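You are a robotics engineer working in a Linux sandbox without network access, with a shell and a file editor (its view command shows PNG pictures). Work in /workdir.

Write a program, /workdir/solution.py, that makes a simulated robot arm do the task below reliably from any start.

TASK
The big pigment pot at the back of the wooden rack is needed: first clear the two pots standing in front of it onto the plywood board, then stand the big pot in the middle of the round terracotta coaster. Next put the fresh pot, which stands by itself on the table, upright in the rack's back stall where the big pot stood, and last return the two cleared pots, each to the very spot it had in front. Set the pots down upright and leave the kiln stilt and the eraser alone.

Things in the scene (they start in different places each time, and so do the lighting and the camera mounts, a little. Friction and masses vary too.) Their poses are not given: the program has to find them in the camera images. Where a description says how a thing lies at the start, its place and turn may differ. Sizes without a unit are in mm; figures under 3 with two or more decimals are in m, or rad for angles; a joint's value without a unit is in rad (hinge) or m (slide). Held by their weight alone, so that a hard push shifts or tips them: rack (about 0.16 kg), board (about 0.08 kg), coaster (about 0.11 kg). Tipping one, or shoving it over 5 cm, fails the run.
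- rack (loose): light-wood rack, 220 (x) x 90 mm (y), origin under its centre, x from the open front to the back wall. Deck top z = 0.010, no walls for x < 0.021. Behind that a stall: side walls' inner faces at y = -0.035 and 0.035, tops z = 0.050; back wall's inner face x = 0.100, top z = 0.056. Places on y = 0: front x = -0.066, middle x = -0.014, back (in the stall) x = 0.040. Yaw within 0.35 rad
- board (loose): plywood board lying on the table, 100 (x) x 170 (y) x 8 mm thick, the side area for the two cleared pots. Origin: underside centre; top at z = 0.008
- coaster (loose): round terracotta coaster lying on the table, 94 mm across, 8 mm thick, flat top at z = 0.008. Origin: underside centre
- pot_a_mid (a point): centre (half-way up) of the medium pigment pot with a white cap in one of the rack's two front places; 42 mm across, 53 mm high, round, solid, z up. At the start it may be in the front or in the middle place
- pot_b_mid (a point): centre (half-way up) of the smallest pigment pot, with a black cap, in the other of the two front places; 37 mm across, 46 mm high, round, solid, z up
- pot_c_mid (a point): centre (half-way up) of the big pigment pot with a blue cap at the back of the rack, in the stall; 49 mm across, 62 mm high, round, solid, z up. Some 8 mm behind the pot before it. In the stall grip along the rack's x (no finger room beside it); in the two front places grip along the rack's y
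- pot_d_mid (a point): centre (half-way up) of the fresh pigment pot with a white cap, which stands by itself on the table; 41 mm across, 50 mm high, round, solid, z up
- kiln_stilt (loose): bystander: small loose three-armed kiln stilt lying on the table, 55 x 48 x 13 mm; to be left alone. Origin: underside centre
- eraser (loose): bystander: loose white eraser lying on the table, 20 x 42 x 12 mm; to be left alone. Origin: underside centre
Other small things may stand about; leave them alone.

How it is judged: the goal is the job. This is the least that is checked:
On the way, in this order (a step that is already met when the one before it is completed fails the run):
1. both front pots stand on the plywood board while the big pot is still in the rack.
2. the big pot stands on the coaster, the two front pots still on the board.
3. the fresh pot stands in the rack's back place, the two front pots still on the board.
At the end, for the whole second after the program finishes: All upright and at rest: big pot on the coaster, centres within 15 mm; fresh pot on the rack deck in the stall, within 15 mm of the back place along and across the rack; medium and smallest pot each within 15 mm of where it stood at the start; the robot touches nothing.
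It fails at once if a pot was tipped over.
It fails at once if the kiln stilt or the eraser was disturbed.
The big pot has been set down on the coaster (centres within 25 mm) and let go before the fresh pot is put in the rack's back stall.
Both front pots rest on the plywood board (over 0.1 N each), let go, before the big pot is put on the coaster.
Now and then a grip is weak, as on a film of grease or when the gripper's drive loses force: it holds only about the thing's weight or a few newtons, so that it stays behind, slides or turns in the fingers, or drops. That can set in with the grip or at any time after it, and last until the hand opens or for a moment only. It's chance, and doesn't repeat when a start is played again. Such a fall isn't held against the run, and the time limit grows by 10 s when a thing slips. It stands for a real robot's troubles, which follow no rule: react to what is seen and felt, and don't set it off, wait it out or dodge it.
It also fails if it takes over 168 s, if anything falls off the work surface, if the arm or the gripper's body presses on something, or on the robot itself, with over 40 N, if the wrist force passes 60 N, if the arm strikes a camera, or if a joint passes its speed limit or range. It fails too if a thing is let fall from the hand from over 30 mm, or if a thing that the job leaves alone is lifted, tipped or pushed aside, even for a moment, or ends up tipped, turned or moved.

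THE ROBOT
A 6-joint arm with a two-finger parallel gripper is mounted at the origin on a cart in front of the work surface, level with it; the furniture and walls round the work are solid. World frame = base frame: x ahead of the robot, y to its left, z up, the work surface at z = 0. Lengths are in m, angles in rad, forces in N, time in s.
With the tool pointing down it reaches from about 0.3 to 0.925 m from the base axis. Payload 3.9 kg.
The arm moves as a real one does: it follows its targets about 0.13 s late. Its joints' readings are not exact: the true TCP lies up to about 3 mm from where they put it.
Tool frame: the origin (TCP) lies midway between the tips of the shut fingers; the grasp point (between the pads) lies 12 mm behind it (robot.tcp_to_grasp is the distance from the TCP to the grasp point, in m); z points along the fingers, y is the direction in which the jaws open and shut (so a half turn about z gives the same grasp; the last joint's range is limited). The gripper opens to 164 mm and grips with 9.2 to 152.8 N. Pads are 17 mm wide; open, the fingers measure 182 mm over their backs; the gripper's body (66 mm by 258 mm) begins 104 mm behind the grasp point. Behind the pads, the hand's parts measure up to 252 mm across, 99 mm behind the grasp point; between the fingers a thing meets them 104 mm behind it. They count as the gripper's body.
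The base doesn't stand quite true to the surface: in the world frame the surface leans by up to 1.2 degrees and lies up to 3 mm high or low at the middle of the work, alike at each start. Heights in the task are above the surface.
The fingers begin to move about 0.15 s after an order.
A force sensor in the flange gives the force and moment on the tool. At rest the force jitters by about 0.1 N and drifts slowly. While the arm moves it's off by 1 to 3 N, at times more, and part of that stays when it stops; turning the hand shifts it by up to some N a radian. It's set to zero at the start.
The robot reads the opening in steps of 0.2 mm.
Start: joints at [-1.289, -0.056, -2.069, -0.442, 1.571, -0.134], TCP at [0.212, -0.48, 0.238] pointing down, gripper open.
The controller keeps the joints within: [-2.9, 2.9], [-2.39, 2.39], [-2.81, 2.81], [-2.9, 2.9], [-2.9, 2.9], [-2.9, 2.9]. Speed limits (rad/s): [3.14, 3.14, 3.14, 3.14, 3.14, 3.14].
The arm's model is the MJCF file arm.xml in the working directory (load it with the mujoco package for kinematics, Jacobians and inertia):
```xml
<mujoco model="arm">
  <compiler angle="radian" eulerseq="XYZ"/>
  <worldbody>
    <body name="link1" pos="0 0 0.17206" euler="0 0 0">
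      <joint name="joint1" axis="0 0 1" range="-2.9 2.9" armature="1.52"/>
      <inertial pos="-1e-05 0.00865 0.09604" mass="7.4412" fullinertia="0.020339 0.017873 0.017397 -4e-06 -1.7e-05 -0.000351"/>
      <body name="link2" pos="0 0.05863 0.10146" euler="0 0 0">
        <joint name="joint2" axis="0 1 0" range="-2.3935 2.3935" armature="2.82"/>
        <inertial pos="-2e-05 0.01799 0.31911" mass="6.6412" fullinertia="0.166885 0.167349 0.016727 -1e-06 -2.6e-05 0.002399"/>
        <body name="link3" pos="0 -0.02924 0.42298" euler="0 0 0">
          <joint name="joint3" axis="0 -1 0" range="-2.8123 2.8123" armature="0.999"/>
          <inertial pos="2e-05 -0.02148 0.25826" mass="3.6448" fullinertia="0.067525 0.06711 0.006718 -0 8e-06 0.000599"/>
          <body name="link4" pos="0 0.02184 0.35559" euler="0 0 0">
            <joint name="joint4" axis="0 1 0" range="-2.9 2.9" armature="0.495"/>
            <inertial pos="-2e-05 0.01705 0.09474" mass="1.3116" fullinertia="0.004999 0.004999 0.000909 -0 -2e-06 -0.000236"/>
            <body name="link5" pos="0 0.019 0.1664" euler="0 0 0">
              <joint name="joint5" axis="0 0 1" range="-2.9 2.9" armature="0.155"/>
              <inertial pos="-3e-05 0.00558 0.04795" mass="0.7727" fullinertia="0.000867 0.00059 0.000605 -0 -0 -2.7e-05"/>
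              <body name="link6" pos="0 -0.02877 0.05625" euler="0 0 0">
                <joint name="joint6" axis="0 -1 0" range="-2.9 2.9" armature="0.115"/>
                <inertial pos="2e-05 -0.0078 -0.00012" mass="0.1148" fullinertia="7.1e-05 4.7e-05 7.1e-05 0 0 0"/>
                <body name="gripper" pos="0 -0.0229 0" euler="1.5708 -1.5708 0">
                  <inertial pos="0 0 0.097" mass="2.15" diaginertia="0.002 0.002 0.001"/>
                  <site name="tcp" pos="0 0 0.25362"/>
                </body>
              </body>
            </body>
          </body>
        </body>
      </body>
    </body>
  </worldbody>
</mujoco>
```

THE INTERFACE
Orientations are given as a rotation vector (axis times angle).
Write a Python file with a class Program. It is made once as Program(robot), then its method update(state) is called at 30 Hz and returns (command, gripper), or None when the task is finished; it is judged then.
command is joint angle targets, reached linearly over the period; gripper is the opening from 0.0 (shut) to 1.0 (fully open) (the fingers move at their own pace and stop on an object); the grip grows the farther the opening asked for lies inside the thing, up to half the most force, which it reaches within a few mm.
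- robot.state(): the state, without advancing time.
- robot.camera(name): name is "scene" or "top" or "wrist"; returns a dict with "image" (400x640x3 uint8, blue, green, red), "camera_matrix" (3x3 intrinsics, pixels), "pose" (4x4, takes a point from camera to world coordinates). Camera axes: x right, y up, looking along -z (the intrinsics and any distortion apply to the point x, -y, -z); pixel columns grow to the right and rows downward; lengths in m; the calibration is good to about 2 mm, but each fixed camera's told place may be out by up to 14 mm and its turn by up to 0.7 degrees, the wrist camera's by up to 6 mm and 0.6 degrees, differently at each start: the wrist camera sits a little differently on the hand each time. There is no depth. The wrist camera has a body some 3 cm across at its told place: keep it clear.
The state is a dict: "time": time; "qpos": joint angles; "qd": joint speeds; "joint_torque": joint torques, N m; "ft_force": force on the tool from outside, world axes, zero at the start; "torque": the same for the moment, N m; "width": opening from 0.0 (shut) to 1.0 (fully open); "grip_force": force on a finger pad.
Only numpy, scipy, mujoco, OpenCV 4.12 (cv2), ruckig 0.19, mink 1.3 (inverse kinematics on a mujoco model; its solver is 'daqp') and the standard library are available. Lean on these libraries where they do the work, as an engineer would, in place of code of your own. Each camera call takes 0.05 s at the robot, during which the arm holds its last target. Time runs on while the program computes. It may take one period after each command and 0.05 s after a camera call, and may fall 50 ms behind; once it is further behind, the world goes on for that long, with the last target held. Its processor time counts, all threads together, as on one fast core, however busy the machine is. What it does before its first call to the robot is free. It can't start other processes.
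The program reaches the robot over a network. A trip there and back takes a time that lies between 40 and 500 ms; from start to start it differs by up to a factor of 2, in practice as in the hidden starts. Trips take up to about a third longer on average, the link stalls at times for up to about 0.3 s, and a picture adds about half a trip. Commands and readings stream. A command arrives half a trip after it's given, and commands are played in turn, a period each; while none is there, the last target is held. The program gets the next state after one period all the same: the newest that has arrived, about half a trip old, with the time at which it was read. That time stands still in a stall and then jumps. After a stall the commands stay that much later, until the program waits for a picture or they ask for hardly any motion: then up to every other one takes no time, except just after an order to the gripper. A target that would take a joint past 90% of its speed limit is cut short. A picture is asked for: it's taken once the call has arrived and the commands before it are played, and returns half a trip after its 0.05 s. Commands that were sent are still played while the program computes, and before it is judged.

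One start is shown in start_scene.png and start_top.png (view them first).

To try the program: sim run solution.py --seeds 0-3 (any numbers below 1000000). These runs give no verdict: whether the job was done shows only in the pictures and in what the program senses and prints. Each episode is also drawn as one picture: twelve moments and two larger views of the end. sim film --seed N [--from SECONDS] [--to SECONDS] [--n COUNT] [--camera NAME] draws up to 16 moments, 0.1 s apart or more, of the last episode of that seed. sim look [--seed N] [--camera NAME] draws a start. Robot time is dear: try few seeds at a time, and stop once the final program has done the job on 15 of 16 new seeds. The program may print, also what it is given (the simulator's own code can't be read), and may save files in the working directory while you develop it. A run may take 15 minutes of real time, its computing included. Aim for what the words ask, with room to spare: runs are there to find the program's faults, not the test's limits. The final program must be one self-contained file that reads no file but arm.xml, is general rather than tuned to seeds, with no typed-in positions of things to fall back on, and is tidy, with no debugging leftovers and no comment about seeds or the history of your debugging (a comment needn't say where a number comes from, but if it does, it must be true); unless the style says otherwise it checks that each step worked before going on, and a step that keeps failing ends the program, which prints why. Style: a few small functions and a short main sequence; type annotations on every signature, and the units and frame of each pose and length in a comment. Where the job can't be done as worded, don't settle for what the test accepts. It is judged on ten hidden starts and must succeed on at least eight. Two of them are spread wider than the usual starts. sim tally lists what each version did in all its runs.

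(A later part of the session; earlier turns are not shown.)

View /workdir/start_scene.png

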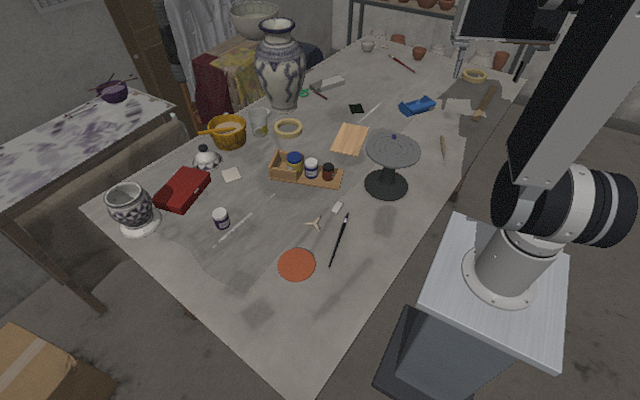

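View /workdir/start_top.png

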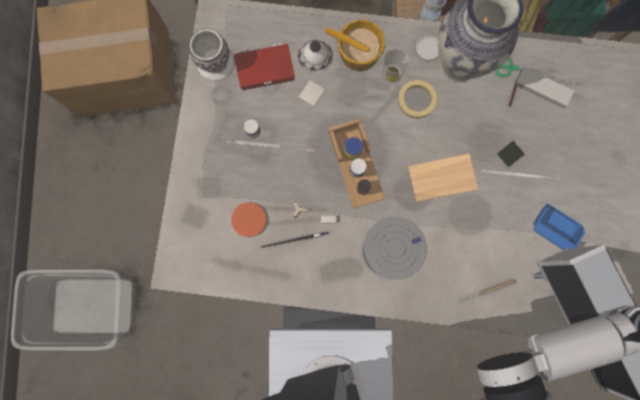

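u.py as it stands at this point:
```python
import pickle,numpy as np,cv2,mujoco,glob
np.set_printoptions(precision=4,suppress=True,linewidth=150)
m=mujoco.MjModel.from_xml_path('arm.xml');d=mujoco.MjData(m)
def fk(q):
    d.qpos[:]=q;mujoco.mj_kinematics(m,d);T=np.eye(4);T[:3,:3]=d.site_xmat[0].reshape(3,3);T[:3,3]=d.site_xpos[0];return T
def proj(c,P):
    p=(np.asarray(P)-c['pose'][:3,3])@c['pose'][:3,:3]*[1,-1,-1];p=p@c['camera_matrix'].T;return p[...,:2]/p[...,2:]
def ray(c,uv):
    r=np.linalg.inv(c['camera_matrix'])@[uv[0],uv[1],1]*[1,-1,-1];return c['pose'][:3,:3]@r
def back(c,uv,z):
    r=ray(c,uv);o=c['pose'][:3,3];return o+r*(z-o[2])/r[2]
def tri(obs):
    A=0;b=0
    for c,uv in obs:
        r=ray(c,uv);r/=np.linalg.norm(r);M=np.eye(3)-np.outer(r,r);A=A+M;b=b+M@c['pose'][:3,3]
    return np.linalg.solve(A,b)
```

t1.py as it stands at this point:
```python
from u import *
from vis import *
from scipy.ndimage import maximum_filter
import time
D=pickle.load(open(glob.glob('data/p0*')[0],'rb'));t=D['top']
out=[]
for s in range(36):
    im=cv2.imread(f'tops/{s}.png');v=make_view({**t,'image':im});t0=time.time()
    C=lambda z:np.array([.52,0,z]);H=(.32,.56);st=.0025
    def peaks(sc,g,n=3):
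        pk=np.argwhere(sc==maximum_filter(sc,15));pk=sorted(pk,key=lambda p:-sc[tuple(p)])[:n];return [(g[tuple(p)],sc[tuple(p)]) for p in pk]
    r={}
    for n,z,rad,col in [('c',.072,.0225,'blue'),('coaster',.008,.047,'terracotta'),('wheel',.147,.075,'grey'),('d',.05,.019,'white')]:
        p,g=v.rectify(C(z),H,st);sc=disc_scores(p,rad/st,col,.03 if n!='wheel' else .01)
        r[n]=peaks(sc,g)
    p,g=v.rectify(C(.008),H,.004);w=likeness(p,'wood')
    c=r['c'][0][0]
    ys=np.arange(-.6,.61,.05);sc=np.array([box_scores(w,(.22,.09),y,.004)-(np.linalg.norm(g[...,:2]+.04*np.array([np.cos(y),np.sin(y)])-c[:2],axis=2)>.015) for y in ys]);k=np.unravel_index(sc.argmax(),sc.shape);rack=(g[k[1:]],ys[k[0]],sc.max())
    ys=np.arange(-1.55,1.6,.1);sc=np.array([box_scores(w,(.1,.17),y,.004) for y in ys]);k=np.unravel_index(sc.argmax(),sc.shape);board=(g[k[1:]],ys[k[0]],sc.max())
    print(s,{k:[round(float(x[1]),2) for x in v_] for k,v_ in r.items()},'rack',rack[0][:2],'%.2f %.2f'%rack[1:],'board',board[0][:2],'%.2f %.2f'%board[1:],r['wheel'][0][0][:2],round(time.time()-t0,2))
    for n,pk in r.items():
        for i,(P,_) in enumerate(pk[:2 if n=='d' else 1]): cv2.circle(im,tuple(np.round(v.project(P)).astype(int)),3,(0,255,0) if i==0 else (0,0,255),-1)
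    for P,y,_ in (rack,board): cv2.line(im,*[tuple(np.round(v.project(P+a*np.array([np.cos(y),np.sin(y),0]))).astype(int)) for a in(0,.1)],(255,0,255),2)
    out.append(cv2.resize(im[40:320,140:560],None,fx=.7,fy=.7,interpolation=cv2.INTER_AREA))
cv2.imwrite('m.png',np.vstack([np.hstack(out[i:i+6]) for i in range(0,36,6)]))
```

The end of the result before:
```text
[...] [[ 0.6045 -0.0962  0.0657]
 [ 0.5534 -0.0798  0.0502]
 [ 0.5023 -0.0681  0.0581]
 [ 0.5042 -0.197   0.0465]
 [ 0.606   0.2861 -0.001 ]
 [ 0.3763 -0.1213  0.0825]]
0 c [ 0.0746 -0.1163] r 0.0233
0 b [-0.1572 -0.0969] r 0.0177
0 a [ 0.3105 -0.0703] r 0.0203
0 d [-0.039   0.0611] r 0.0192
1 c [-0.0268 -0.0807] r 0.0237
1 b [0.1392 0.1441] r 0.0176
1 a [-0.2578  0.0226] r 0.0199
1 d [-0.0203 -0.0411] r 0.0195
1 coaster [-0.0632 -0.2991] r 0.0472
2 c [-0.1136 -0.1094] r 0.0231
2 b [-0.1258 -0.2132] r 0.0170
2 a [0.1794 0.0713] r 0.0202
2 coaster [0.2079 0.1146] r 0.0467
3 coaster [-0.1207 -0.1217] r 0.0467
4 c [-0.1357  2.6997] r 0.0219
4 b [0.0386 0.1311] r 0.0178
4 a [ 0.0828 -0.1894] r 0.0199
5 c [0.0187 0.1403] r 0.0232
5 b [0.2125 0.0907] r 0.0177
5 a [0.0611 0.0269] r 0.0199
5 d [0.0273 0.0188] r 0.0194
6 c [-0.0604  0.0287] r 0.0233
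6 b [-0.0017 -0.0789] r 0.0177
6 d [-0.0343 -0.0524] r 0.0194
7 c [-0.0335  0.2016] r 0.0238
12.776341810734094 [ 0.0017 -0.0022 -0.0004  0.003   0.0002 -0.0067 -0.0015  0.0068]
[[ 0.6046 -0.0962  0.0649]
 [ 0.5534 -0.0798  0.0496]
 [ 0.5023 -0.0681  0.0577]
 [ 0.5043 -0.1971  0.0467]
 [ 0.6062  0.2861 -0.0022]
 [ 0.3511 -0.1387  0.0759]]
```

```bash
cd /workdir; cat > solution.py <<'E'
"""Swap the big pigment pot at the back of the rack for the fresh one.

Lengths are in m, angles in rad, forces in N, times in s. Points are (x, y, z) in the
world frame unless a comment says otherwise. A hand pose is (x, y, z, yaw, tilt): the grasp
point in the world frame, the heading of the tool's x axis (the wrist camera's side), and
the turn about the jaw axis that swings the fingers from straight down towards that heading.
"""
from __future__ import annotations

from collections.abc import Generator
from dataclasses import dataclass
from typing import Any

import cv2
import mink
import mujoco
import numpy as np
import ruckig
from scipy.ndimage import gaussian_filter1d, map_coordinates
from scipy.optimize import least_squares
from scipy.spatial.transform import Rotation

Array = np.ndarray
Command = tuple[Array, float]  # joint targets, gripper opening from 0 to 1
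Steps = Generator[Command, None, Any]  # one command per period

PERIOD = 1 / 30
UP = np.array([0.0, 0.0, 1.0])
FULL_OPENING = 0.164
FINGER_GAP = 0.008  # between each open pad and the pot
SQUEEZE = 0.005  # how far inside the pot the opening is asked for
SURVEY_Z = 0.21  # grasp point above the table while surveying: over the banding wheel
CARRY_Z = 0.095  # a carried pot's base above the table: over the tallest pot in the rack
WRIST_ROWS = 228  # image rows below this may show the hand instead of the table
WORK_CENTRE, WORK_HALF = np.array([0.52, 0.0, 0.0]), np.array([0.32, 0.54])  # area searched
BOARD_SIZE, SLAB_TOP = (0.100, 0.170), 0.008  # SLAB_TOP: board and coaster above the table
DECK_TOP = 0.010  # above the table
FRONT_X, MIDDLE_X, BACK_X = -0.066, -0.014, 0.040  # places, rack frame


class Failure(Exception):
    """A step can't be done, so the program ends."""


class Slip(Exception):
    """A grip didn't hold."""


@dataclass(eq=False)
class Thing:
    """An upright round thing, recognised by the disc on its top."""

    name: str
    colour: str  # of the disc
    disc_radius: float
    radius: float
    height: float
    base: Array | None = None  # centre of its underside, world frame

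    @property
    def top(self) -> Array:
        return self.base + self.height * UP


def heading(yaw: float) -> Array:
    """Horizontal unit vector, world frame."""
    return np.array([np.cos(yaw), np.sin(yaw), 0.0])


def ramp(value: Array, zero: float, one: float) -> Array:
    return np.clip((value - zero) / (one - zero), 0, 1)


# ---------------------------------------------------------------- vision

@dataclass
class View:
    image: Array  # log of blue, green, red, relative to the lit table
    matrix: Array  # intrinsics, pixels
    pose: Array  # 4x4, camera to world

    @classmethod
    def of(cls, shot: dict[str, Array], mount: Array, rows: int) -> View:
        """`mount` (4x4, camera frame) corrects the told pose; the first `rows` set the white."""
        image = np.log(shot["image"].astype(np.float32) + 8)
        pixels = image[:rows:4, ::4].reshape(-1, 3)
        light = pixels.mean(1)
        table = pixels[(light >= np.median(light)) & (np.ptp(pixels, axis=1) < 0.4)]
        return cls(image - np.median(table, 0), shot["camera_matrix"], shot["pose"] @ mount)

    def project(self, points: Array) -> Array:
        """World points to pixels."""
        rays = ((points - self.pose[:3, 3]) @ self.pose[:3, :3] * [1, -1, -1]) @ self.matrix.T
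        return rays[..., :2] / rays[..., 2:]

    def rectify(self, centre: Array, half: Array | float, step: float) -> tuple[Array, Array]:
        """The image on a level grid round `centre`, and the grid's world points."""
        nx, ny = (np.ones(2) * half / step).astype(int)
        y, x = np.mgrid[-ny:ny + 1, -nx:nx + 1] * step
        grid = centre + np.dstack([x, y, 0 * x])
        pixels = self.project(grid).astype(np.float32)
        return cv2.remap(self.image, pixels, None, cv2.INTER_LINEAR), grid


def likeness(image: Array, colour: str) -> Array:
    """How much each pixel looks like `colour`, from 0 to 1, in light or in shadow."""
    b, g, r = np.moveaxis(image, -1, 0)
    if colour == "blue":
        return ramp(b - r, 0.15, 0.4)
    if colour == "terracotta":
        return ramp(r - g, 0.22, 0.36) * ramp(g - b, 0.0, 0.15)
    if colour == "wood":
        return ramp(g - b, 0.08, 0.22) * ramp(r - g, 0.48, 0.35)
    grey, light = ramp(abs(r - b), 0.4, 0.25), (b + g + r) / 3
    if colour == "white":
        return grey * ramp(light, -0.9, -0.6)
    if colour == "black":
        return grey * ramp(light, -0.4, -0.7)
    return grey


def disc_scores(view: View, thing: Thing, centre: Array, half: Array | float,
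                step: float) -> tuple[Array, Array]:
    """Score (0 to 1) for the thing's disc at each point of a level grid, and the grid."""
    patch, grid = view.rectify(centre, half + thing.disc_radius + 3 * step, step)
    gx, gy = (cv2.Sobel(patch, -1, *order, scale=1 / 8) for order in ((1, 0), (0, 1)))
    xx, yy, xy = ((a * b).mean(2) for a, b in ((gx, gx), (gy, gy), (gx, gy)))
    energy = xx + yy + (0.01 if thing.colour == "grey" else 0.02) ** 2
    radius = thing.disc_radius / step
    n = int(radius) + 3
    y, x = np.mgrid[-n:n + 1, -n:n + 1].astype(np.float32)
    rim, angle = np.exp(-(np.hypot(x, y) - radius) ** 2), 2 * np.arctan2(y, x)
    face = np.float32(np.hypot(x, y) < 0.85 * radius)
    # Edges count by how well they run along the rim, whatever their contrast.
    roundness = (cv2.filter2D((xx - yy) / energy, -1, rim * np.cos(angle))
                 + cv2.filter2D(2 * xy / energy, -1, rim * np.sin(angle))) / rim.sum()
    score = roundness * cv2.filter2D(likeness(patch, thing.colour), -1, face / face.sum())
    return score[n:-n, n:-n], grid[n:-n, n:-n]


def fit_rim(view: View, centre: Array, radius: float, angles: Array,
            span: float) -> tuple[Array, float]:
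    """Fit a level circle to the edges within `span` of a guess; gives centre and share on it."""
    rays = np.c_[np.cos(angles), np.sin(angles), 0 * angles]
    radii = radius + np.arange(-span, span, 0.0002)
    u, v = np.moveaxis(view.project(centre + rays[:, None] * radii[:, None]), -1, 0)
    profiles = np.exp([map_coordinates(view.image[..., k], [v, u], order=1) for k in range(3)])
    slopes = np.linalg.norm(gaussian_filter1d(profiles, 2, order=1, mode="nearest"), axis=0)
    edges = rays[:, :2] * radii[slopes.argmax(1), None]
    fit = least_squares(lambda c: np.linalg.norm(edges - c, axis=1) - radius, [0.0, 0.0],
                        loss="cauchy", f_scale=0.0006, x_scale=0.001)
    return centre + [*fit.x, 0], float(np.mean(abs(fit.fun) < 0.001))


def find_disc(view: View, thing: Thing, guess: Array, reach: float) -> Array | None:
    """Centre of the thing's disc, at the height of `guess` and within `reach` of it."""
    angles = np.linspace(0, 2 * np.pi, 60, endpoint=False)
    rim = thing.disc_radius * np.c_[np.cos(angles), np.sin(angles), 0 * angles]
    u, v = view.project(guess + rim).T
    if np.mean((u > 0) & (u < view.image.shape[1]) & (v > 0) & (v < WRIST_ROWS)) < 0.8:
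        return None
    step = max(0.0012, thing.disc_radius / 30)
    score, grid = disc_scores(view, thing, guess, reach, step)
    if score.max() < 0.5:
        return None
    peak = grid.reshape(-1, 3)[score.argmax()]
    return fit_rim(view, peak, thing.disc_radius, angles, 0.003)[0]


def find_board(view: View, guess: Array, reach: Array | float, yaws: Array,
               step: float) -> tuple[Array, float]:
    """Centre of the board's top at the height of `guess`, and the board's yaw."""
    n = int(0.12 / step)
    patch, grid = view.rectify(guess, reach + n * step, step)
    wood = likeness(patch, "wood")
    y, x = np.mgrid[-n:n + 1, -n:n + 1] * step
    scores = []
    for yaw in yaws:
        along, across = x * np.cos(yaw) + y * np.sin(yaw), y * np.cos(yaw) - x * np.sin(yaw)
        outside = np.maximum(abs(along) - BOARD_SIZE[0] / 2, abs(across) - BOARD_SIZE[1] / 2)
        face = ramp(outside, step / 2, -step / 2)
        border = (outside < 0.016) * (1 - face)
        kernel = np.float32(face / face.sum() - 0.5 * border / border.sum())
        scores.append(cv2.filter2D(wood, -1, kernel)[n:-n, n:-n])
    k, row, column = np.unravel_index(np.argmax(scores), np.shape(scores))
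    if scores[k][row, column] < 0.55:
        raise Failure("the plywood board can't be seen")
    return grid[n + row, n + column], float(yaws[k])


def rigid(twist: Array) -> Array:
    """4x4 transform from a shift and a rotation vector."""
    transform = np.eye(4)
    transform[:3, :3], transform[:3, 3] = Rotation.from_rotvec(twist[3:]).as_matrix(), twist[:3]
    return transform


# ---------------------------------------------------------------- the scene

class Scene:
    """Where the things stand, how the table lies and how the wrist camera sits."""

    def __init__(self) -> None:
        self.medium = Thing("medium pot", "white", 0.0199, 0.0210, 0.053)
        self.small = Thing("smallest pot", "black", 0.0175, 0.0185, 0.046)
        self.big = Thing("big pot", "blue", 0.0232, 0.0245, 0.062)
        self.fresh = Thing("fresh pot", "white", 0.0194, 0.0205, 0.050)
        self.coaster = Thing("coaster", "terracotta", 0.047, 0.047, SLAB_TOP)
        self.wheel = Thing("banding wheel", "grey", 0.075, 0.075, 0.147)
        self.pots = [self.medium, self.small, self.big, self.fresh]
        self.mount = np.eye(4)  # true wrist camera frame to its told frame
        self.table = np.zeros(3)  # z at WORK_CENTRE, dz/dx, dz/dy
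        self.board, self.board_yaw = np.zeros(3), 0.0  # centre of its top
        self.rack, self.rack_yaw = np.zeros(3), 0.0  # its origin
        self.sightings: list[tuple[Thing, View, Array]] = []  # view as told, disc's pixel

    def over_table(self, point: Array, height: float) -> Array:
        """The point `height` above the table at the x and y of `point`."""
        z = self.table[0] + self.table[1:] @ (point[:2] - WORK_CENTRE[:2])
        return np.array([point[0], point[1], z + height])

    def in_rack(self, x: float, y: float = 0.0, z: float = DECK_TOP) -> Array:
        """Rack frame to world frame."""
        offset = x * heading(self.rack_yaw) + y * heading(self.rack_yaw + np.pi / 2)
        return self.over_table(self.rack + offset, z)

    def on_board(self, y: float) -> Array:
        """The point of the board's top at `y` along it, board frame to world frame."""
        return self.over_table(self.board + y * heading(self.board_yaw + np.pi / 2), SLAB_TOP)

    def start_height(self, thing: Thing) -> float:
        """Height of the thing's underside above the table before anything is moved."""
        return DECK_TOP if thing in (self.medium, self.small, self.big) else 0.0

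    def locate_roughly(self, view: View) -> None:
        """Find everything in the top camera's picture, to within about 30 mm."""
        for thing in (self.big, self.small, self.medium, self.fresh, self.coaster, self.wheel):
            centre = WORK_CENTRE + (self.start_height(thing) + thing.height) * UP
            score, grid = disc_scores(view, thing, centre, WORK_HALF, 0.0025)
            if thing in (self.small, self.medium):
                offset = grid[..., :2] - self.big.base[:2]
                score = score * (np.linalg.norm(offset, axis=2) < 0.12) * (offset[..., 0] < -0.03)
            if thing is self.fresh:
                score = score * (np.linalg.norm(grid - self.medium.top, axis=2) > 0.05)
            if score.max() < 0.35:
                raise Failure(f"the {thing.name} can't be seen")
            thing.base = grid.reshape(-1, 3)[score.argmax()] - thing.height * UP
        self.board, self.board_yaw = find_board(view, WORK_CENTRE + SLAB_TOP * UP, WORK_HALF,
                                                np.arange(-1.5, 1.6, 0.15), 0.006)
        self.locate_rack()

    def locate_rack(self) -> None:
        """The rack's pose follows from the row of pots in it."""
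        front = max(self.medium.base, self.small.base,
                    key=lambda base: np.linalg.norm(base - self.big.base))
        along = self.big.base - front
        self.rack_yaw = float(np.arctan2(along[1], along[0]))
        self.rack = self.big.base - BACK_X * heading(self.rack_yaw)

    def add_view(self, view: View) -> None:
        """Sight all discs in a wrist view; refit the mount, the table and the things."""
        told = View(view.image, view.matrix, view.pose @ np.linalg.inv(self.mount))
        for thing in (*self.pots, self.coaster, self.wheel):
            known = any(thing is seen for seen, _, _ in self.sightings)
            centre = find_disc(view, thing, thing.top, 0.02 if known else 0.04)
            if centre is not None:
                self.sightings.append((thing, told, view.project(centre)))
        things = list(dict.fromkeys(seen for seen, _, _ in self.sightings))

        def misfit(x: Array) -> Array:
            self.mount, self.table = rigid(x[:6]), x[6:9]
            for thing, (px, py, rise) in zip(things, x[9:].reshape(-1, 3)):
                thing.base = self.over_table(np.array([px, py]), self.start_height(thing) + rise)
            errors = [View(v.image, v.matrix, v.pose @ self.mount).project(thing.top) - pixel
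                      for thing, v, pixel in self.sightings]
            leeway = [0.01 if thing is self.wheel else 0.0005 for thing in things]
            return np.r_[np.ravel(errors) / 0.3, x[:3] / 0.004, x[3:6] / 0.007, x[6] / 0.005,
                         x[7:9] / 0.015, x[11::3] / leeway]

        start = np.r_[self.mount[:3, 3], Rotation.from_matrix(self.mount[:3, :3]).as_rotvec(),
                      self.table, np.ravel([[*thing.base[:2], 0] for thing in things])]
        misfit(least_squares(misfit, start, loss="soft_l1", x_scale=0.001, ftol=1e-4).x)

    def obstacles(self, held: Thing | None) -> Array:
        """Upright cylinders to keep clear of, a row each: x, y, z of the top, and radius."""
        rows = [[*t.top, t.radius] for t in (*self.pots, self.wheel) if t is not held]
        rows += [[*self.in_rack(x, y, 0.050), 0.005]
                 for x in np.linspace(0.026, 0.105, 9) for y in (-0.04, 0.04)]
        rows += [[*self.in_rack(0.105, y, 0.056), 0.005] for y in np.linspace(-0.04, 0.04, 9)]
        return np.array(rows)


# ---------------------------------------------------------------- planning

def hand_rotation(yaw: float, tilt: float) -> Array:
    """3x3, tool frame to world frame."""
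    return Rotation.from_euler("ZYX", [yaw, -tilt, np.pi]).as_matrix()


def crowding(pose: Array, opening: float, obstacles: Array) -> float:
    """By how much the fingers and the gripper's body fall short of the room they should have."""
    # Points on the hand, tool frame from the grasp point, each with the room wanted round it.
    fingers = [(x, side * (opening / 2 + thick), z, 0.007) for side in (-1, 1)
               for z, back in ((0.012, 0.009), (-0.02, 0.013), (-0.06, 0.02))
               for x in (-0.009, 0.009) for thick in (0.0, back)]
    body = [(x, y, -0.099, 0.02) for x in (-0.033, 0.033) for y in np.linspace(-0.129, 0.129, 13)]
    hand = np.array(fingers + body)
    points = pose[:3] + hand[:, :3] @ hand_rotation(*pose[3:]).T
    offset = points[:, None] - obstacles[:, :3]
    room = np.maximum(np.linalg.norm(offset[..., :2], axis=2) - obstacles[:, 3], offset[..., 2])
    return float(max(0.0, (hand[:, 3:] - room).max()))


def grip_options(scene: Scene, pot: Thing, base: Array, tilt: float) -> list[tuple[float, Array]]:
    """Hand poses for the pot standing at `base`, each with a cost, the best first."""
    offset = base - scene.rack
    along, across = (offset @ heading(scene.rack_yaw + turn) for turn in (0, np.pi / 2))
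    if abs(across) > 0.045 or abs(along) > 0.11:
        wanted = [np.arctan2(base[1], base[0])]
    elif along > 0.013:
        wanted = [scene.rack_yaw - np.pi / 2, scene.rack_yaw + np.pi / 2]
    else:
        wanted = [scene.rack_yaw]
    obstacles, options = scene.obstacles(pot), []
    for yaw in wanted:
        for turn in np.arange(-1.5, 1.51, 0.15) if len(wanted) == 1 else (-0.15, 0.0, 0.15):
            pose = np.r_[base + 0.58 * pot.height * UP, yaw + turn, tilt]
            cost = 300 * crowding(pose, 2 * (pot.radius + FINGER_GAP), obstacles)
            options.append((cost + abs(turn) + 0.1 * abs(yaw) + 3 * abs(tilt), pose))
    return sorted(options, key=lambda option: option[0])


def plan_grips(scene: Scene, pot: Thing, goal: Array) -> tuple[Array, Array]:
    """Hand poses to pick the pot up and to set it down; they share a tilt to keep it upright."""
    plans = []
    for tilt in (0.0, -0.15, 0.15, -0.3, 0.3):
        (cost_a, pick), (cost_b, place) = (grip_options(scene, pot, base, tilt)[0]
                                           for base in (pot.base, goal))
        plans.append((cost_a + cost_b, pick, place))
        if cost_a + cost_b < 1.0:
            break
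    return min(plans, key=lambda plan: plan[0])[1:]


def plan_route(scene: Scene, start: Array, end: Array, held: Thing | None) -> list[Array]:
    """Level way between two hand poses: round the wheel, and with a pot in hand round pots."""
    def cost(way: list[Array]) -> float:
        total = 0.03 * len(way)
        for a, b in zip([start, *way], way):
            points, length = np.linspace(a[:2], b[:2], 25), np.linalg.norm(b[:2] - a[:2])
            total += length
            for thing, room, weight in avoid:
                gap = np.linalg.norm(points - thing.base[:2], axis=1) - thing.radius
                total += weight * length * np.maximum(room - gap, 0).mean()
        return total

    avoid = [(scene.wheel, 0.07, 1000)]
    avoid += [(pot, 0.045, 100) for pot in scene.pots if held and pot is not held]
    aside = np.r_[start[1] - end[1], end[0] - start[0], 0, 0, 0]
    aside = aside / max(np.linalg.norm(aside), 1e-6)
    ways = [[start + share * (end - start) + shift * aside, end]
            for share in (0.2, 0.5, 0.8) for shift in np.linspace(-0.12, 0.12, 8)]
    return min([[end], *ways], key=cost)


# ---------------------------------------------------------------- the arm

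class Arm:
    """Turns hand poses into a stream of commands."""

    def __init__(self, robot: Any) -> None:
        self.kinematics = mink.Configuration(mujoco.MjModel.from_xml_path("arm.xml"))
        self.task = mink.FrameTask("tcp", "site", position_cost=1.0, orientation_cost=1.0)
        self.robot, self.state = robot, robot.state()
        self.opening = FULL_OPENING
        self.kinematics.update(self.state["qpos"])
        tcp = self.kinematics.get_transform_frame_to_world("tcp", "site").as_matrix()
        self.pose = np.r_[tcp[:3, 3] - robot.tcp_to_grasp * tcp[:3, 2],
                          np.arctan2(tcp[1, 0], tcp[0, 0]), 0.0]  # the hand pose last asked for

    def command(self, pose: Array) -> Command:
        rotation = hand_rotation(*pose[3:])
        self.task.set_target(mink.SE3.from_rotation_and_translation(
            mink.SO3.from_matrix(rotation), pose[:3] + self.robot.tcp_to_grasp * rotation[:, 2]))
        for _ in range(2):
            step = mink.solve_ik(self.kinematics, [self.task], 1.0, "daqp", damping=1e-6)
            self.kinematics.integrate_inplace(step, 1.0)
        self.pose = np.array(pose)
        return self.kinematics.q, self.opening / FULL_OPENING

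    def hold(self, duration: float) -> Steps:
        for _ in range(round(duration / PERIOD)):
            yield self.command(self.pose)

    def move(self, goal: Array, speed: float = 0.4) -> Steps:
        """Straight line to a hand pose, from rest to rest."""
        start, change = self.pose, goal - self.pose
        # The line's length, with turns counted as 0.2 m a radian.
        length = max(np.linalg.norm(change[:3]), 0.2 * abs(change[3]), 0.3 * abs(change[4]), 1e-6)
        problem, profile = ruckig.InputParameter(1), ruckig.Trajectory(1)
        problem.current_position, problem.target_position = [0.0], [length]
        problem.max_velocity, problem.max_acceleration, problem.max_jerk = [speed], [1.0], [8.0]
        ruckig.Ruckig(1).calculate(problem, profile)
        for t in np.arange(PERIOD, profile.duration + PERIOD, PERIOD):
            done = profile.at_time(min(t, profile.duration))[0][0]
            yield self.command(start + change * done / length)

    def at_height(self, z: float) -> Array:
        """The present hand pose, moved to the world height `z`."""
        return np.r_[self.pose[:2], z, self.pose[3:]]

    def settle(self) -> Steps:
        """Wait until the readings show the arm at rest on its target."""
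        for _ in range(60):
            yield self.command(self.pose)
            if (abs(self.state["qpos"] - self.kinematics.q).max() < 0.002
                    and abs(self.state["qd"]).max() < 0.02):
                return

    def set_jaws(self, opening: float) -> Steps:
        """Ask for an opening and wait until the fingers reach it or press on something."""
        closing, self.opening = opening < self.opening, opening
        for _ in range(60):
            yield self.command(self.pose)
            if abs(self.width - opening) < 0.001 or closing and self.state["grip_force"] > 5:
                break
        yield from self.hold(0.15)

    @property
    def width(self) -> float:
        return self.state["width"] * FULL_OPENING


# ---------------------------------------------------------------- the job

class Program:
    def __init__(self, robot: Any) -> None:
        cv2.setNumThreads(1)
        self.robot, self.arm, self.scene = robot, Arm(robot), Scene()
        self.steps = self.swap_pots()

    def update(self, state: dict[str, Any]) -> Command | None:
        self.arm.state = state
        try:
            return next(self.steps, None)
        except Failure as failure:
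            print(f"Stopped: {failure}.")
            return None

    def swap_pots(self) -> Steps:
        scene = self.scene
        yield from self.survey()
        front, middle = sorted((scene.medium, scene.small), key=lambda pot: pot.base[0])
        homes = {pot: pot.base for pot in scene.pots}
        far, near = sorted((scene.on_board(-0.038), scene.on_board(0.038)),
                           key=lambda spot: -np.linalg.norm(spot - scene.rack))
        yield from self.transfer(front, far)
        yield from self.transfer(middle, near)
        yield from self.transfer(scene.big, scene.coaster.top)
        yield from self.transfer(scene.fresh, homes[scene.big])
        yield from self.transfer(middle, homes[middle])
        yield from self.transfer(front, homes[front])
        print("Done: all four pots were seen standing in their places.")

    def say(self, message: str) -> None:
        print(f"{self.arm.state['time']:6.1f} s  {message}")

    def look(self) -> Steps:
        """Gives a wrist view taken at rest."""
        yield from self.arm.settle()
        return View.of(self.robot.camera("wrist"), self.scene.mount, WRIST_ROWS)

    def survey(self) -> Steps:
        """Find everything from above, then measure it with the wrist camera from several sides."""
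        scene, arm = self.scene, self.arm
        scene.locate_roughly(View.of(self.robot.camera("top"), np.eye(4), 400))
        stops = [(scene.wheel.base, -np.pi / 2), (scene.rack, -np.pi / 2), (scene.rack, np.pi / 2)]
        others = sorted((scene.fresh.base, scene.coaster.base, scene.board), key=lambda p: p[1])
        stops = ([(p, -0.6) for p in others if p[1] < scene.rack[1]] + stops
                 + [(p, 0.6) for p in others if p[1] >= scene.rack[1]])
        for target, yaw in stops:
            back = 0.09 if target is stops[0][0] or True else 0.07
            yield from arm.move(np.r_[scene.over_table(target - back * heading(yaw), SURVEY_Z), yaw, 0])
            view = yield from self.look()
            scene.add_view(view)
            if target is scene.board:
                board_shot = view, scene.mount
        view, mount = board_shot
        view.pose = view.pose @ np.linalg.inv(mount) @ scene.mount
        scene.board, scene.board_yaw = find_board(
            view, scene.over_table(scene.board, SLAB_TOP), 0.045,
            scene.board_yaw + np.arange(-0.15, 0.16, 0.03), 0.002)
        for thing in (*scene.pots, scene.coaster):
            if not any(thing is seen for seen, _, _ in scene.sightings):
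                raise Failure(f"the wrist camera can't find the {thing.name}")
        scene.locate_rack()

    def travel(self, pose: Array, pot: Thing, held: bool) -> Steps:
        """Go to carrying height, and at that height to above a hand pose."""
        above = np.r_[self.scene.over_table(pose, CARRY_Z + 0.58 * pot.height), pose[3:]]
        for goal in plan_route(self.scene, self.arm.at_height(max(above[2], self.arm.pose[2])),
                               np.r_[above[:2], max(above[2], self.arm.pose[2]), above[3:]],
                               pot if held else None):
            yield from self.arm.move(goal, 0.25 if held else 0.4)
        yield from self.arm.move(above)

    def transfer(self, pot: Thing, goal: Array) -> Steps:
        arm, scene = self.arm, self.scene
        pick, place = plan_grips(scene, pot, goal)
        self.say(f"{pot.name} {np.round(pick,3)} {np.round(place,3)}")
        arm.opening = 2 * (pot.radius + FINGER_GAP)
        yield from self.travel(pick, pot, False)
        view = yield from self.look()
        top = find_disc(view, pot, pot.top, 0.02)
        if top is None:
            raise Failure("no pot")
        self.say(f"seen {np.round(1000*(top-pot.top),1)}")
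        pick[:2] = top[:2]
        high = arm.pose[2]
        yield from arm.move(np.r_[pick[:2], arm.pose[2:]])
        yield from arm.move(pick, 0.2)
        yield from arm.settle()
        yield from arm.set_jaws(2 * pot.radius - SQUEEZE)
        self.say(f"grip {arm.width:.4f} {arm.state['grip_force']:.1f}")
        yield from self.look()
        yield from arm.move(arm.at_height(high), 0.2)
        yield from self.look()
        yield from self.travel(place, pot, True)
        yield from self.look()
        self.say(f"carried {arm.width:.4f} {arm.state['grip_force']:.1f}")
        yield from arm.move(arm.at_height(place[2] + 0.005), 0.15)
        yield from arm.settle()
        yield from arm.hold(0.1)
        zero = arm.state["ft_force"][2]
        while arm.state["ft_force"][2] - zero < 2.0 and arm.pose[2] > place[2] - 0.006:
            yield arm.command(arm.at_height(arm.pose[2] - 0.006 * PERIOD))
        self.say(f"touch {1000*(arm.pose[2]-place[2]):.1f}")
        yield from arm.move(arm.at_height(arm.pose[2] + 0.001))
        yield from arm.set_jaws(2 * (pot.radius + FINGER_GAP))
        yield from arm.move(arm.at_height(high), 0.25)
        view = yield from self.look()
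        top = find_disc(view, pot, goal + pot.height * UP, 0.02)
        if top is None:
            raise Failure("no pot after")
        pot.base = top - pot.height * UP
        self.say(f"placed {np.round(1000*(pot.base-goal),1)}")
E
cat > tail.py <<'E'


# ---- development recorder
import pickle, time as _t
_P = Program
class _R:
    def __init__(s, r, log): s.r, s.log, s.tcp_to_grasp = r, log, r.tcp_to_grasp
    def state(s): return s.r.state()
    def camera(s, n):
        c = s.r.camera(n); s.log['shots'].append((len(s.log['st']), n, c)); return c
class Program(_P):
    def __init__(s, robot):
        s.log = {'shots': [], 'st': [], 'say': []}
        super().__init__(_R(robot, s.log))
    def say(s, m):
        s.log['say'].append((len(s.log['st']), m)); super().say(m)
    def update(s, st):
        try:
            out = super().update(st)
        except Exception:
            import traceback; print(traceback.format_exc()); out = None
        s.log['st'].append({**st, 'pose': s.arm.pose.copy(), 'open': s.arm.opening})
        if out is None or st['time'] > 165 and not getattr(s, 'saved', 0):
            s.saved = 1
            sc = s.scene
            s.log['mount'] = sc.mount; s.log['table'] = sc.table
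            print('table', np.round(sc.table, 4), 'mount', np.round(sc.mount[:3, 3], 4), 'wheel', np.round(sc.wheel.top, 4), 'n', len(sc.sightings))
            f = f'data/r_{int(_t.time()*1000)}.pkl'; pickle.dump(s.log, open(f, 'wb')); print(f)
        return out
E
cat > dev.sh <<'E'
cat solution.py tail.py > dev.py; sim run dev.py --seeds $1
E
cat > t3.py <<'E'
from u import *
import solution as S,time
D=pickle.load(open(glob.glob('data/p0*')[0],'rb'));t=D['top']
for s in range(36):
    sc=S.Scene();t0=time.process_time();sc.locate_roughly(S.View.of({**t,'image':cv2.imread(f'tops/{s}.png')},np.eye(4),400));t1=time.process_time()
    ds=[np.linalg.norm((p.base-sc.big.base)[:2]) for p in (sc.medium,sc.small)]
    o=[]
    for p,g in ((sc.medium,sc.on_board(.038)),(sc.small,sc.on_board(-.038)),(sc.big,sc.coaster.top),(sc.fresh,sc.big.base)):
        a,b=S.plan_grips(sc,p,g);o.append('%.2f>%.2f t%.2f c%.0f,%.0f'%(a[3],b[3],a[4],*[1000*S.crowding(x,2*p.radius+.016,sc.obstacles(p)) for x in(a,b)]));p.base=g
    print(s,np.round(ds,3),'%.2f %.2f %.2f'%(sc.rack_yaw,t1-t0,time.process_time()-t1),o)
E
OMP_NUM_THREADS=1 python t3.py
```

```text
0 [0.053 0.11 ] -0.30 1.43 0.04 ['-0.30>-0.55 t0.00 c0,0', '-0.30>-0.64 t0.00 c0,0', '1.27>0.72 t0.00 c0,0', '0.39>1.27 t0.00 c0,0']
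1 [0.052 0.108] 0.33 1.29 0.04 ['0.33>-0.59 t0.00 c0,0', '0.33>-0.67 t0.00 c0,0', '-1.24>0.44 t0.00 c0,0', '0.72>-1.24 t0.00 c0,0']
2 [0.053 0.108] 0.07 1.36 0.04 ['0.07>0.55 t0.00 c0,0', '0.07>0.44 t0.00 c0,0', '-1.50>-0.52 t0.00 c0,0', '0.49>-1.50 t0.00 c0,0']
3 [0.104 0.058] 0.29 1.29 0.04 ['0.29>0.72 t0.00 c0,0', '0.29>0.61 t0.00 c0,0', '-1.28>0.17 t0.00 c0,0', '-0.59>-1.28 t0.00 c0,0']
4 [0.106 0.058] -0.24 1.75 0.09 ['-0.09>0.85 t0.00 c0,0', '-0.24>0.76 t0.00 c0,0', '1.33>0.49 t0.00 c0,0', '-0.34>1.33 t0.00 c0,0']
5 [0.054 0.109] -0.16 1.70 0.08 ['-0.16>-0.39 t0.00 c0,0', '-0.16>-0.50 t0.00 c0,0', '1.41>0.76 t0.00 c0,0', '0.38>1.41 t0.00 c0,0']
6 [0.055 0.11 ] -0.30 1.91 0.07 ['-0.30>0.27 t0.00 c0,0', '-0.30>0.18 t0.00 c0,0', '1.27>0.53 t0.00 c0,0', '-0.41>1.27 t0.00 c0,0']
7 [0.107 0.06 ] -0.19 1.98 0.09 ['-0.19>0.33 t0.00 c0,0', '-0.19>0.23 t0.00 c0,0', '1.38>-0.60 t0.00 c0,0', '0.77>1.38 t0.00 c0,0']
8 [0.102 0.056] 0.22 1.59 0.05 ['0.22>-0.42 t0.00 c0,0', '0.22>-0.53 t0.00 c0,0', '-1.35>0.42 t0.00 c0,0', '0.50>-1.35 t0.00 c0,0']
9 [0.104 0.058] -0.17 1.89 0.04 ['-0.17>0.29 t0.00 c0,0', '-0.17>0.19 t0.00 c0,0', '1.40>-0.35 t0.00 c0,0', '0.62>1.40 t0.00 c0,0']
10 [0.102 0.056] -0.20 1.63 0.05 ['-0.20>0.68 t0.00 c0,0', '-0.20>0.56 t0.00 c0,0', '1.37>-0.36 t0.00 c0,0', '0.27>1.37 t0.00 c0,0']
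11 [0.056 0.111] -0.11 1.97 0.08 ['-0.11>-0.55 t0.00 c0,0', '0.04>-0.66 t0.00 c0,0', '1.46>0.74 t0.00 c0,0', '0.44>1.46 t0.00 c0,0']
12 [0.102 0.057] -0.22 1.99 0.09 ['-0.22>0.71 t0.00 c0,0', '-0.22>0.63 t0.00 c0,0', '1.35>0.29 t0.00 c0,0', '-0.34>1.35 t0.00 c0,0']
13 [0.05  0.109] -0.14 1.77 0.07 ['-0.14>0.77 t0.00 c0,0', '-0.14>0.70 t0.00 c0,0', '1.43>-0.50 t0.00 c0,0', '0.26>1.43 t0.00 c0,0']
14 [0.053 0.107] 0.28 1.82 0.09 ['0.28>-0.48 t0.00 c0,0', '0.28>-0.57 t0.00 c0,0', '-1.29>0.33 t0.00 c0,0', '0.62>-1.29 t0.00 c0,0']
15 [0.111 0.111] -0.34 2.06 0.07 ['0.11>-0.49 t0.00 c0,0', '0.11>-0.61 t0.00 c0,0', '1.23>0.64 t0.00 c0,0', '0.52>1.23 t0.00 c0,0']
16 [0.054 0.109] 0.28 2.01 0.09 ['0.28>0.76 t0.00 c0,0', '0.28>0.62 t0.00 c0,0', '-1.29>-0.42 t0.00 c0,0', '0.15>-1.29 t0.00 c0,0']
17 [0.055 0.113] -0.04 1.94 0.05 ['-0.04>0.48 t0.00 c0,0', '-0.04>0.38 t0.00 c0,0', '1.53>0.57 t0.00 c0,0', '-0.62>1.53 t0.00 c0,0']
18 [0.102 0.056] 0.20 1.72 0.08 ['0.20>0.45 t0.00 c0,0', '0.20>0.33 t0.00 c0,0', '-1.37>0.79 t0.00 c0,0', '-0.70>-1.37 t0.00 c0,0']
19 [0.1   0.055] 0.05 1.99 0.09 ['0.05>-0.58 t0.00 c0,0', '0.05>-0.69 t0.00 c0,0', '-1.52>0.63 t0.00 c0,0', '0.49>-1.52 t0.00 c0,0']
20 [0.051 0.106] 0.14 1.99 0.08 ['0.14>0.75 t0.00 c0,0', '0.14>0.64 t0.00 c0,0', '-1.43>-0.67 t0.00 c0,0', '0.44>-1.43 t0.00 c0,0']
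21 [0.103 0.057] -0.32 2.03 0.09 ['0.28>0.51 t0.00 c0,0', '-0.17>0.42 t0.00 c0,0', '1.25>-0.66 t0.00 c0,0', '0.56>1.25 t0.00 c0,0']
22 [0.103 0.055] 0.07 1.99 0.08 ['0.07>0.85 t0.00 c0,0', '0.07>0.73 t0.00 c0,0', '-1.50>-0.55 t0.00 c0,0', '0.45>-1.50 t0.00 c0,0']
23 [0.049 0.106] -0.26 2.03 0.08 ['-0.26>0.27 t0.00 c0,0', '-0.26>0.17 t0.00 c0,0', '1.31>0.56 t0.00 c0,0', '-0.45>1.31 t0.00 c0,0']
24 [0.108 0.06 ] 0.02 1.83 0.07 ['0.02>0.66 t0.00 c0,0', '0.02>0.58 t0.00 c0,0', '-1.55>-0.59 t0.00 c0,0', '0.24>-1.55 t0.00 c0,0']
25 [0.053 0.108] -0.12 1.35 0.04 ['-0.12>-0.31 t0.00 c0,0', '-0.12>-0.44 t0.00 c0,0', '1.46>0.29 t0.00 c0,0', '0.55>1.46 t0.00 c0,0']
26 [0.103 0.058] 0.24 1.40 0.04 ['0.24>0.37 t0.00 c0,0', '0.24>0.27 t0.00 c0,0', '-1.33>0.71 t0.00 c0,0', '-0.40>-1.33 t0.00 c0,0']
27 [0.104 0.058] -0.17 1.34 0.04 ['-0.17>0.59 t0.00 c0,0', '-0.17>0.50 t0.00 c0,0', '1.40>0.24 t0.00 c0,0', '-0.37>1.40 t0.00 c0,0']
28 [0.104 0.058] -0.29 1.33 0.04 ['-0.29>0.39 t0.00 c0,0', '-0.29>0.29 t0.00 c0,0', '1.28>-0.23 t0.00 c0,0', '0.64>1.28 t0.00 c0,0']
29 [0.107 0.058] -0.19 1.44 0.05 ['-0.19>0.28 t0.00 c0,0', '-0.19>0.18 t0.00 c0,0', '1.38>0.61 t0.00 c0,0', '-0.57>1.38 t0.00 c0,0']
30 [0.102 0.056] 0.30 1.37 0.04 ['0.30>-0.52 t0.00 c0,0', '0.30>-0.61 t0.00 c0,0', '-1.27>0.67 t0.00 c0,0', '0.18>-1.27 t0.00 c0,0']
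31 [0.103 0.058] -0.05 1.37 0.04 ['-0.05>0.34 t0.00 c0,0', '-0.05>0.24 t0.00 c0,0', '1.52>-0.53 t0.00 c0,0', '0.39>1.52 t0.00 c0,0']
32 [0.103 0.06 ] -0.07 1.50 0.09 ['-0.07>0.61 t0.00 c0,0', '-0.07>0.49 t0.00 c0,0', '1.50>-0.37 t0.00 c0,0', '0.40>1.50 t0.00 c0,0']
33 [0.051 0.109] -0.18 1.39 0.04 ['-0.18>0.39 t0.00 c0,0', '-0.18>0.29 t0.00 c0,0', '1.39>-0.50 t0.00 c0,0', '0.59>1.39 t0.00 c0,0']
34 [0.106 0.06 ] 0.12 1.34 0.04 ['0.12>-0.65 t0.00 c0,0', '0.12>-0.72 t0.00 c0,0', '-1.45>0.63 t0.00 c0,0', '0.50>-1.45 t0.00 c0,0']
35 [0.051 0.105] 0.31 1.38 0.04 ['0.31>0.66 t0.00 c0,0', '0.31>0.52 t0.00 c0,0', '-1.26>-0.41 t0.00 c0,0', '0.42>-1.26 t0.00 c0,0']
```

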